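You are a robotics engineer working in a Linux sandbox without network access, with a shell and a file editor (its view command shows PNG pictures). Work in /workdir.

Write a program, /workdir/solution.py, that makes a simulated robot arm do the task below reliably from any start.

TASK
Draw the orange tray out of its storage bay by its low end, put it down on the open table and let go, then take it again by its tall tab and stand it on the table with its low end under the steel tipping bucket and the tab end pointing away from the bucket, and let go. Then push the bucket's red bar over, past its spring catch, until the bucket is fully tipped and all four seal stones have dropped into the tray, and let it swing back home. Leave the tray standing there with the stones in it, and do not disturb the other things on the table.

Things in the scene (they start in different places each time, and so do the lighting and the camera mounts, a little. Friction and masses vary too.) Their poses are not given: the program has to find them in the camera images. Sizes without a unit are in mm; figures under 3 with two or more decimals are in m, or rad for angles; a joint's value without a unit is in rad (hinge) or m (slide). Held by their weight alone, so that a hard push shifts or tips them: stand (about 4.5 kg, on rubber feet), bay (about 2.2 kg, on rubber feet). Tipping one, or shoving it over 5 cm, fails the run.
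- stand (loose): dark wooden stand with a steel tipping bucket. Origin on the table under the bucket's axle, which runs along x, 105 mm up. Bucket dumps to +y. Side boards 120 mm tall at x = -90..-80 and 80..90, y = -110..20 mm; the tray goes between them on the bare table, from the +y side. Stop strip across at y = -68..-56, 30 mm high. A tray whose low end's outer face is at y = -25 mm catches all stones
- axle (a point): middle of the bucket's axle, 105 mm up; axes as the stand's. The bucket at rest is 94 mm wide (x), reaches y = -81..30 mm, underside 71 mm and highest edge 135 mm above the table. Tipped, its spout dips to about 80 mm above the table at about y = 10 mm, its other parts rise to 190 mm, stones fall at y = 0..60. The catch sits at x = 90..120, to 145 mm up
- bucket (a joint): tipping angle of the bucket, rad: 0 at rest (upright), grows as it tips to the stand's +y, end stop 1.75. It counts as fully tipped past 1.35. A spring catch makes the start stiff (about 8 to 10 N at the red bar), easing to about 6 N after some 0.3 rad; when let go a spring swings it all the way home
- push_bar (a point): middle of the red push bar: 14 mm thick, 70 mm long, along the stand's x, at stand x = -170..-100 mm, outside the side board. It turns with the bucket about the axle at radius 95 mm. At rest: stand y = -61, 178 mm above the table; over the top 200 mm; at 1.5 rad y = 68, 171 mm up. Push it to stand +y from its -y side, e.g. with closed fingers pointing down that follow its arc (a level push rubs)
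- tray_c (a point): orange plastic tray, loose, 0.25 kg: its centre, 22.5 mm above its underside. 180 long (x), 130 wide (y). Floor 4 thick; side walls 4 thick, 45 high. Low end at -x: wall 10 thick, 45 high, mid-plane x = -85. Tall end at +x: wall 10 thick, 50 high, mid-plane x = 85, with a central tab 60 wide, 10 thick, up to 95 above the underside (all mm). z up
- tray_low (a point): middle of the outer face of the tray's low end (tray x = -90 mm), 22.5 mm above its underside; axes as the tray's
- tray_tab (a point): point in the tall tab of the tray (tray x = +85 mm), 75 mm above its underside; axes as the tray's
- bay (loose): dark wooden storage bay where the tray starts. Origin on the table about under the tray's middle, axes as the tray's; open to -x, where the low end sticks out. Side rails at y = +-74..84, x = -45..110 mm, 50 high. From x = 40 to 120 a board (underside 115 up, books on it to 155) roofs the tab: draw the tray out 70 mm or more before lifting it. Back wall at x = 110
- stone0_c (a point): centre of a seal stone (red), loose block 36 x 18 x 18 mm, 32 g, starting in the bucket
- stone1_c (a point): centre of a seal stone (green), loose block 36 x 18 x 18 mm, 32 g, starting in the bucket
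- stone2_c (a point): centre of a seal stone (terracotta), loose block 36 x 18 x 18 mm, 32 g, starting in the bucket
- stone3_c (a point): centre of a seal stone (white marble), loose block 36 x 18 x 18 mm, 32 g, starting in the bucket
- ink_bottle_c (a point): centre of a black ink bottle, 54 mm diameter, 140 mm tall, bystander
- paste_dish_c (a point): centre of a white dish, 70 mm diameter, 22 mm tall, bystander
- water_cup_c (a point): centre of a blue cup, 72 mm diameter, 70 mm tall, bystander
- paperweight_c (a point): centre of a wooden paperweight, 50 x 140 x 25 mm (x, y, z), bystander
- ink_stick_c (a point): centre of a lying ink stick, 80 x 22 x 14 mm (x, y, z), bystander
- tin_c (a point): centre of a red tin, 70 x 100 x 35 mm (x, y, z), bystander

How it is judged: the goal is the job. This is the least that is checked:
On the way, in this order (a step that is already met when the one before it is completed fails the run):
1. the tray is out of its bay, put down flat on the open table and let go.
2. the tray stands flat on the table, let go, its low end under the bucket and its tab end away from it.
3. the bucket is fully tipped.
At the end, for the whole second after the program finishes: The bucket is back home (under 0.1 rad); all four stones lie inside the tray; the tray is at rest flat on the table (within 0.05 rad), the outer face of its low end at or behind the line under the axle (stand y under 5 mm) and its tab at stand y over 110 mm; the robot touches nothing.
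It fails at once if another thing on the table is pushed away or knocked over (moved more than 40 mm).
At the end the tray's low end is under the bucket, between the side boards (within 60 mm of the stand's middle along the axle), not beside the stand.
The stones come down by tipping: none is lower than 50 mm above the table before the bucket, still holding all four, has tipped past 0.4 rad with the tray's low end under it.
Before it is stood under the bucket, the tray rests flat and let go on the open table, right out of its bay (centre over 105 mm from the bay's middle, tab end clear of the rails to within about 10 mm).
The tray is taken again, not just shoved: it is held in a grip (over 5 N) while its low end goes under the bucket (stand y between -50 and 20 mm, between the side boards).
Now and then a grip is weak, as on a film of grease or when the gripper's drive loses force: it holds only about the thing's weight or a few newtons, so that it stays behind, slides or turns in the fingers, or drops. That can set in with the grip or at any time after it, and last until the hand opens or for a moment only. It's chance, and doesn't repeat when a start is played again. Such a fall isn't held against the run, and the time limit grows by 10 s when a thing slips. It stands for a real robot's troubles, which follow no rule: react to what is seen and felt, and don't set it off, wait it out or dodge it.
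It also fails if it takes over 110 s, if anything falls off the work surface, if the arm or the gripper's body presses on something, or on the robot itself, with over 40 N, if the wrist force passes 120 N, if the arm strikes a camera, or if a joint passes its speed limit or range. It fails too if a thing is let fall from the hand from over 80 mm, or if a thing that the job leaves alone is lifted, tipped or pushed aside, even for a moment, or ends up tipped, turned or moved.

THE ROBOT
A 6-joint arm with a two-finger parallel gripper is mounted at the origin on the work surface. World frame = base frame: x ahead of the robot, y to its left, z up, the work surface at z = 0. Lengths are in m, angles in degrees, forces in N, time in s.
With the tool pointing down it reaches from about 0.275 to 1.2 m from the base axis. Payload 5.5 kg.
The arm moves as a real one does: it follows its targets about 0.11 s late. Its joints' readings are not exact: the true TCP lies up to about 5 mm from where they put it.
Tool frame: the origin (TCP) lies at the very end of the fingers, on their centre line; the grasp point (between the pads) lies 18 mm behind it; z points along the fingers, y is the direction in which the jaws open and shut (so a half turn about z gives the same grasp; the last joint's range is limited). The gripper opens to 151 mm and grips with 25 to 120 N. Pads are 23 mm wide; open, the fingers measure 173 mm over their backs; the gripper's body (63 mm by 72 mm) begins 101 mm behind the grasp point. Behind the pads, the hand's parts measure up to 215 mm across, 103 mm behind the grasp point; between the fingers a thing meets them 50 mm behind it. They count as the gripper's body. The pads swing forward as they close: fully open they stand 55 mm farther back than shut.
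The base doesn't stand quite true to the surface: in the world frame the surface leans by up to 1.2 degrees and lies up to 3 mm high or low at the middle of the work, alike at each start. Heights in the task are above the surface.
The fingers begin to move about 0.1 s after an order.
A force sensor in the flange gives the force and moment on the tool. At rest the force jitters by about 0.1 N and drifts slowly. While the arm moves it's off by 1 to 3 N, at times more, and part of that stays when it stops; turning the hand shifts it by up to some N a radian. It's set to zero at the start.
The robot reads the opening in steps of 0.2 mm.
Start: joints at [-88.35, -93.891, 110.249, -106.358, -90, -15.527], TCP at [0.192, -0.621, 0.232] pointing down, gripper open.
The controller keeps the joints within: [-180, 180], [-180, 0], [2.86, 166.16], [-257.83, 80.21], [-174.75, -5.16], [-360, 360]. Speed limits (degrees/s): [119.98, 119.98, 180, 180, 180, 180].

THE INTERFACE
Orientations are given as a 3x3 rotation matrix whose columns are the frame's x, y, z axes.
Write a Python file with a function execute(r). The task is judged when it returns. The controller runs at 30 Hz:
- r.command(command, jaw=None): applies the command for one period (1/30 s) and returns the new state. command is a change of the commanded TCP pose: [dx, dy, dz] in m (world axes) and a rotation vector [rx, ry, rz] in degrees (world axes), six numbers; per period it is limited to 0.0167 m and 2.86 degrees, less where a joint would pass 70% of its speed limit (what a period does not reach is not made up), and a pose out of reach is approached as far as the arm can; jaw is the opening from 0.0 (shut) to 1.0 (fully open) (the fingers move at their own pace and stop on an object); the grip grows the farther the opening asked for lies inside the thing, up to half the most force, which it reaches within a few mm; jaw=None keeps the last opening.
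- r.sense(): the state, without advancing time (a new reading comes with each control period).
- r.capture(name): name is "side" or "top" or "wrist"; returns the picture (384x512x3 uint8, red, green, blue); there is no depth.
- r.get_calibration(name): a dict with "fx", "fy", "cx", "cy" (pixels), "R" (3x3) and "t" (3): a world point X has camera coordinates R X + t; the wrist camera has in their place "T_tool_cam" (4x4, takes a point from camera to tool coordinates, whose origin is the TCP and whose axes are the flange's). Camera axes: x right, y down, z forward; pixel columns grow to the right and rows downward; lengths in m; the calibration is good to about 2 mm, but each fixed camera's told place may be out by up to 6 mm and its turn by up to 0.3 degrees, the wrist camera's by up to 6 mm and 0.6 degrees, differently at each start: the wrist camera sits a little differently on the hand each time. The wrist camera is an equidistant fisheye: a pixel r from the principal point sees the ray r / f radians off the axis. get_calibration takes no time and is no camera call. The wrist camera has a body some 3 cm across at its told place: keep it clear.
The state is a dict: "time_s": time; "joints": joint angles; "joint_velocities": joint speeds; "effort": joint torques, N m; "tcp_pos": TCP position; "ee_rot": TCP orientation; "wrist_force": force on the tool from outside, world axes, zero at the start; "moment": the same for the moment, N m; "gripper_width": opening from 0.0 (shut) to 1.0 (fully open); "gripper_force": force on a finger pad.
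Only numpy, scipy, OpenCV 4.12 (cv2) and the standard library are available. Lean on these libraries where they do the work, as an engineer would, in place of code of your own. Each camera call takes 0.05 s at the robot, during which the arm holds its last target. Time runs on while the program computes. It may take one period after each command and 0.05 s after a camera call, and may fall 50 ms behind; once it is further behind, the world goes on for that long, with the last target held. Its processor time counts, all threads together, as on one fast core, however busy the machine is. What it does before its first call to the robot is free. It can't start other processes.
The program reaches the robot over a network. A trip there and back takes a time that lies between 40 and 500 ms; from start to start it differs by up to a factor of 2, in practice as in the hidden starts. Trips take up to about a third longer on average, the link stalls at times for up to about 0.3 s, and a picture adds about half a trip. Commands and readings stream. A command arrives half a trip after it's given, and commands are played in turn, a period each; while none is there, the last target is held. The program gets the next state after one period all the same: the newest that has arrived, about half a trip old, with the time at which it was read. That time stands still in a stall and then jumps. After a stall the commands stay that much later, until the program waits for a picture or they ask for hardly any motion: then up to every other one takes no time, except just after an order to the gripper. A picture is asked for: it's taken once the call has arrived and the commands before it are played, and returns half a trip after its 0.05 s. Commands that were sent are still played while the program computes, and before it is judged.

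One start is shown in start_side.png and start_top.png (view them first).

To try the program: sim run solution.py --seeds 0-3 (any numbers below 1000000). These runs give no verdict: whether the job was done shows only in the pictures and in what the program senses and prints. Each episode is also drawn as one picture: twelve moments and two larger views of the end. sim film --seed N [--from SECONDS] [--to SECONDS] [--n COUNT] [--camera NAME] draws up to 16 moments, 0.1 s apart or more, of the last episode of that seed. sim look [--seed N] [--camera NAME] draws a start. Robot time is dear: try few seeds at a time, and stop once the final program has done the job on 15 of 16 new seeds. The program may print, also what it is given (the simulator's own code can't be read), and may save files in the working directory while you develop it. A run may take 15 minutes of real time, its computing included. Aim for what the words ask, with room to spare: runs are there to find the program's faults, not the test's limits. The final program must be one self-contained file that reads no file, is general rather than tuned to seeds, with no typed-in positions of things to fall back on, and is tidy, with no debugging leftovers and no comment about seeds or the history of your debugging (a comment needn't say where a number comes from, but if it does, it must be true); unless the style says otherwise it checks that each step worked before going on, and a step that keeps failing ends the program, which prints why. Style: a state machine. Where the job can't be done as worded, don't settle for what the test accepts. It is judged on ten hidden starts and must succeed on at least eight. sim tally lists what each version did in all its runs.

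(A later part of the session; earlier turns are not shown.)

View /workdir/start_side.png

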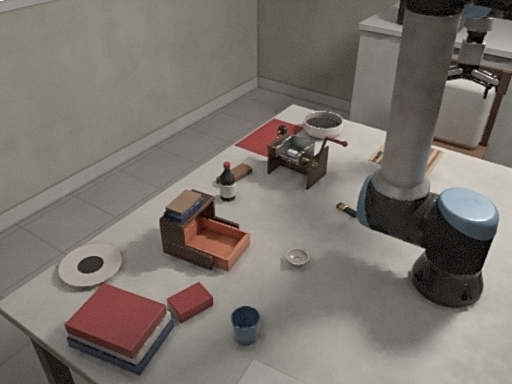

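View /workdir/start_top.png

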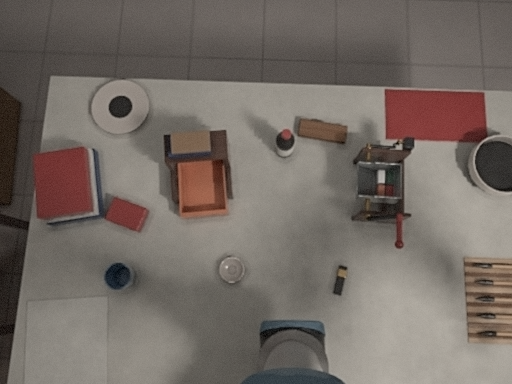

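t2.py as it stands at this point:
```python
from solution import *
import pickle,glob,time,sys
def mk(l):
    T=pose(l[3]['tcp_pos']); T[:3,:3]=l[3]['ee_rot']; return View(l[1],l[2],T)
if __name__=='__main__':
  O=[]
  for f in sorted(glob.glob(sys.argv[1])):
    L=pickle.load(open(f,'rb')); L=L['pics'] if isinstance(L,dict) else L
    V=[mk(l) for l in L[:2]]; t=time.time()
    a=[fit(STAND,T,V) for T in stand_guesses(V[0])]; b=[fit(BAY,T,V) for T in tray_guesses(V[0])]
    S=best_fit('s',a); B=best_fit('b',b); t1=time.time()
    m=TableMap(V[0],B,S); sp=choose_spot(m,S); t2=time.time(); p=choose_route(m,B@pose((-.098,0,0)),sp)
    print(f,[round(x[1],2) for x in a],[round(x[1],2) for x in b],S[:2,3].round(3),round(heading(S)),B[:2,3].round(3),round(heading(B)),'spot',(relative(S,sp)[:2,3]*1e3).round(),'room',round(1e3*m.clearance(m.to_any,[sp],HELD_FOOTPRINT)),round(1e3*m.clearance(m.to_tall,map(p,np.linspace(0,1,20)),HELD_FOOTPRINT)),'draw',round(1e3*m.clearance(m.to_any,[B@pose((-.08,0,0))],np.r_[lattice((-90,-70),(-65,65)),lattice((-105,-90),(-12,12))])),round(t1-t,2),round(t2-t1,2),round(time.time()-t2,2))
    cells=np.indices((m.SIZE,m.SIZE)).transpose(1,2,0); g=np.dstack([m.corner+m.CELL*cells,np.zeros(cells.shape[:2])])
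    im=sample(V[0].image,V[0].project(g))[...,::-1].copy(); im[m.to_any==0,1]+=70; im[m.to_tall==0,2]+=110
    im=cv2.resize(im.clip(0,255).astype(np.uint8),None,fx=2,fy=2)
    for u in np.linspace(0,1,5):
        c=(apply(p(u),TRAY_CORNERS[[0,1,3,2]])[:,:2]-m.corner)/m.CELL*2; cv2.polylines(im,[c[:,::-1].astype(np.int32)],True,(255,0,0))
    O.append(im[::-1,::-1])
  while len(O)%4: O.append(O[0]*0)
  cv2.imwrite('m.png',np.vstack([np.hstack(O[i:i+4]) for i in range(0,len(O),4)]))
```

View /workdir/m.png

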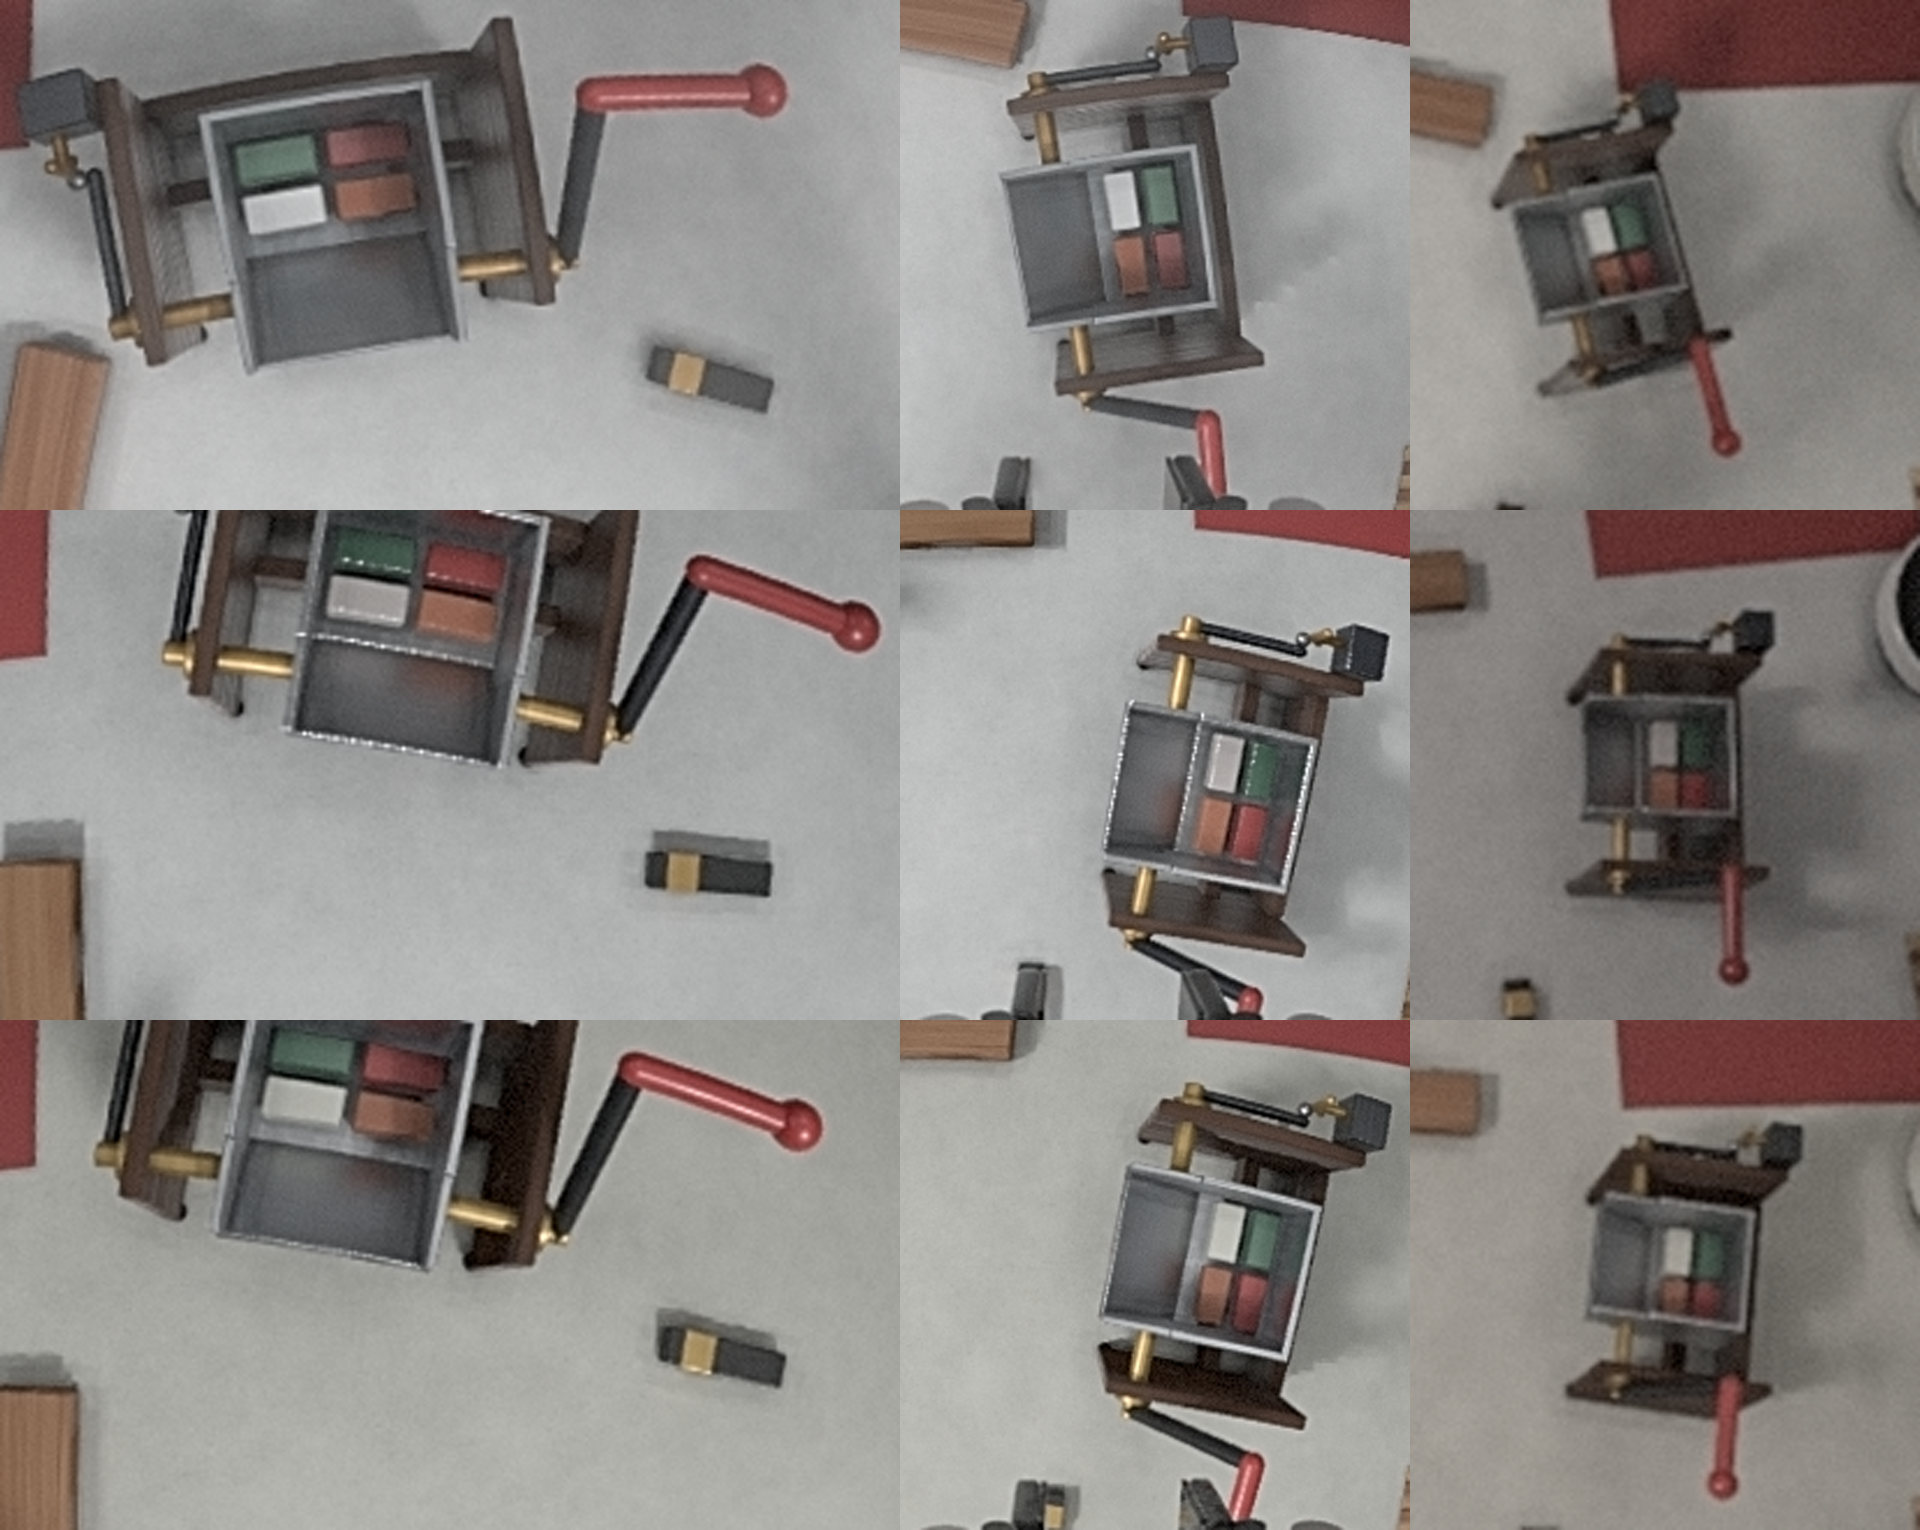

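```bash
cd /workdir; cat > p3.py <<'E'
import pickle
def execute(r):
    L=[(n,r.capture(n),r.get_calibration(n),r.sense()) for n in ('top','side')]
    pickle.dump(L,open(f"/workdir/d/p3_{int(abs(L[0][2]['t'][0])*1e6)}.pk",'wb'))
E
sim run p3.py --seeds 3-19 | grep -c ran
python3 - <<'E'
s=open('t2.py').read()
s=s.replace("; p=choose_route(m,B@pose((-.098,0,0)),sp)","""
    try: p=choose_route(m,B@pose((-.098,0,0)),sp)
    except StepFailed: print('NO ROUTE'); p=planar_path(B@pose((-.098,0,0)),B[:2,3]*0+[.55,0.05],sp)""").replace("%4","%5").replace("i+4","i+5").replace("len(O),4","len(O),5")
open('t2.py','w').write(s)
E
python3 t2.py 'd/p[13]_*'
```

View /workdir/m.png

```text
17
d/p1_107006.pk [0.82, 0.17] [0.28, 0.27, 0.84, 0.32] [ 0.603 -0.175] 10 [0.621 0.235] -5 spot [  0. 190.] room 37 34 draw 22 0.33 0.16 0.02
NO ROUTE
d/p1_127308.pk [0.22, 0.84] [0.38, 0.44, 0.9, 0.36] [ 0.601 -0.242] -8 [0.694 0.252] -6 spot [-60. 210.] room 38 0 draw 45 0.32 0.16 0.02
d/p1_82857.pk [0.09, 0.91] [0.47, 0.43, 0.96, 0.43] [ 0.622 -0.24 ] -10 [0.679 0.238] -2 spot [-80. 200.] room 32 32 draw 58 0.31 0.16 0.02
NO ROUTE
d/p3_102798.pk [0.87, 0.17] [0.92, 0.36, 0.52, 0.25] [ 0.638 -0.231] 6 [0.643 0.255] 5 spot [ -0. 190.] room 47 0 draw 49 0.33 0.16 0.02
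Traceback (most recent call last):
  File "/workdir/t2.py", line 11, in <module>
    S=best_fit('s',a); B=best_fit('b',b); t1=time.time()
                         ~~~~~~~~^^^^^^^
  File "/workdir/solution.py", line 311, in best_fit
    raise StepFailed(f"cannot make out the {name} (best fit {quality:.2f})")
solution.StepFailed: cannot make out the b (best fit 0.58)
```

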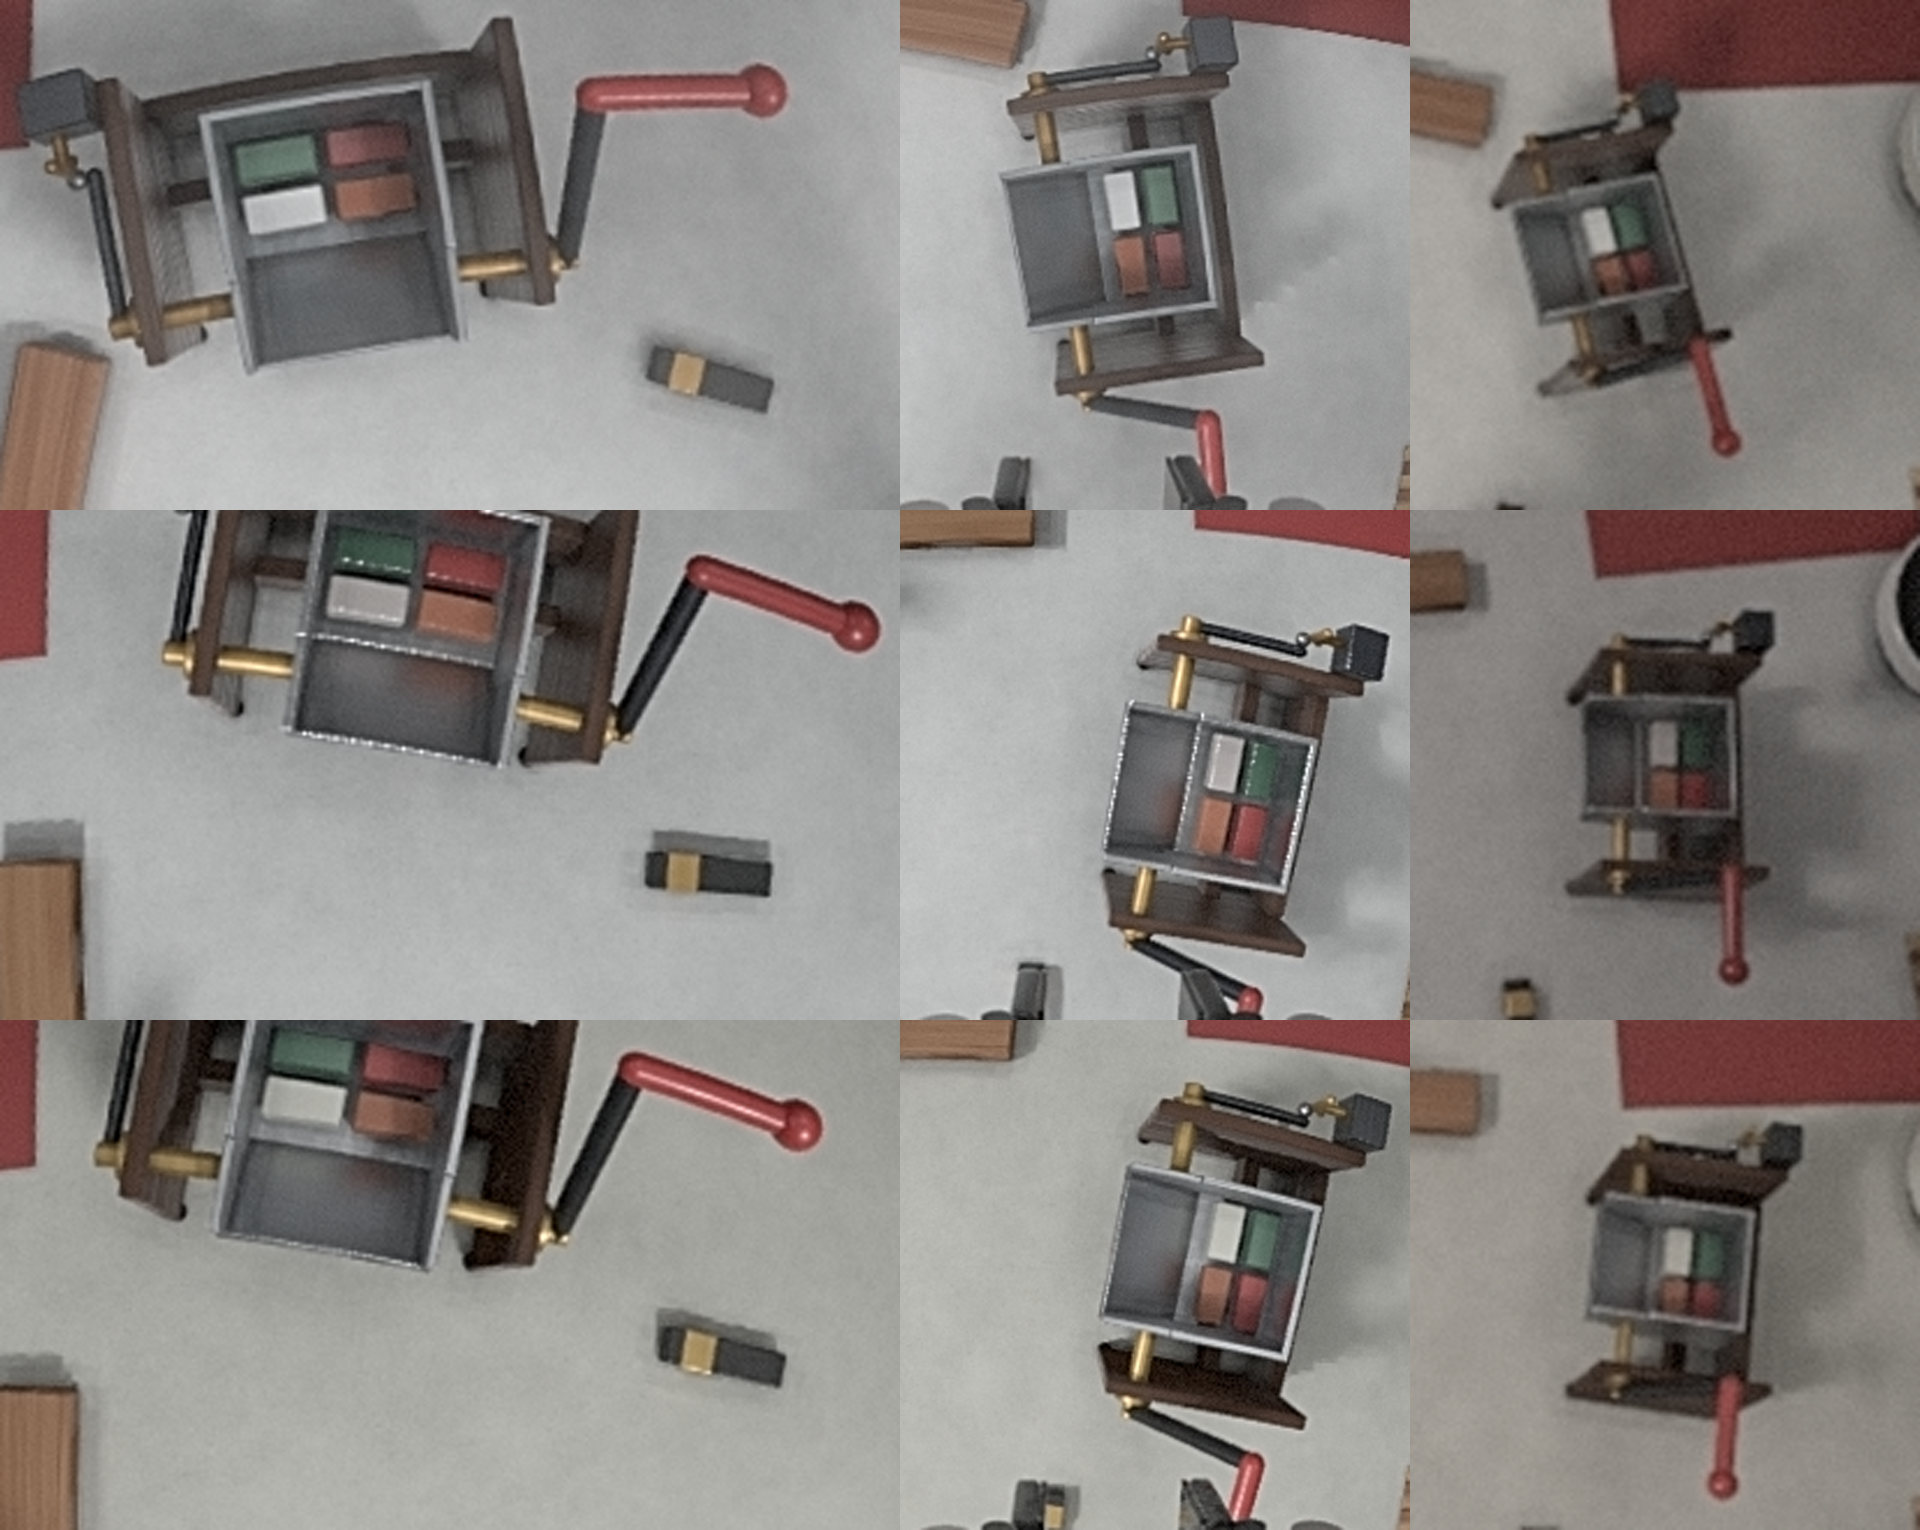

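```bash
cd /workdir; rm m.png; sed -i "s/S=best_fit('s',a); B=best_fit('b',b);/S=max(a,key=lambda x:x[1])[0]; B=max(b,key=lambda x:x[1])[0];/" t2.py; python3 t2.py 'd/p[13]_*'
```

View /workdir/m.png

```text
d/p1_107006.pk [0.82, 0.17] [0.28, 0.27, 0.84, 0.32] [ 0.603 -0.175] 10 [0.621 0.235] -5 spot [  0. 190.] room 37 34 draw 22 0.32 0.18 0.02
NO ROUTE
d/p1_127308.pk [0.22, 0.84] [0.38, 0.44, 0.9, 0.36] [ 0.601 -0.242] -8 [0.694 0.252] -6 spot [-60. 210.] room 38 0 draw 45 0.32 0.17 0.02
d/p1_82857.pk [0.09, 0.91] [0.47, 0.43, 0.96, 0.43] [ 0.622 -0.24 ] -10 [0.679 0.238] -2 spot [-80. 200.] room 32 32 draw 58 0.31 0.15 0.02
NO ROUTE
d/p3_102798.pk [0.87, 0.17] [0.92, 0.36, 0.52, 0.25] [ 0.638 -0.231] 6 [0.643 0.255] 5 spot [ -0. 190.] room 47 0 draw 49 0.33 0.16 0.02
Traceback (most recent call last):
  File "/workdir/t2.py", line 12, in <module>
    m=TableMap(V[0],B,S); sp=choose_spot(m,S); t2=time.time()
                             ~~~~~~~~~~~^^^^^
  File "/workdir/solution.py", line 390, in choose_spot
    raise StepFailed("no free place for the tray in front of the stand")
solution.StepFailed: no free place for the tray in front of the stand
```

```text
The path /workdir/m.png does not exist. Please provide a valid path.
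```

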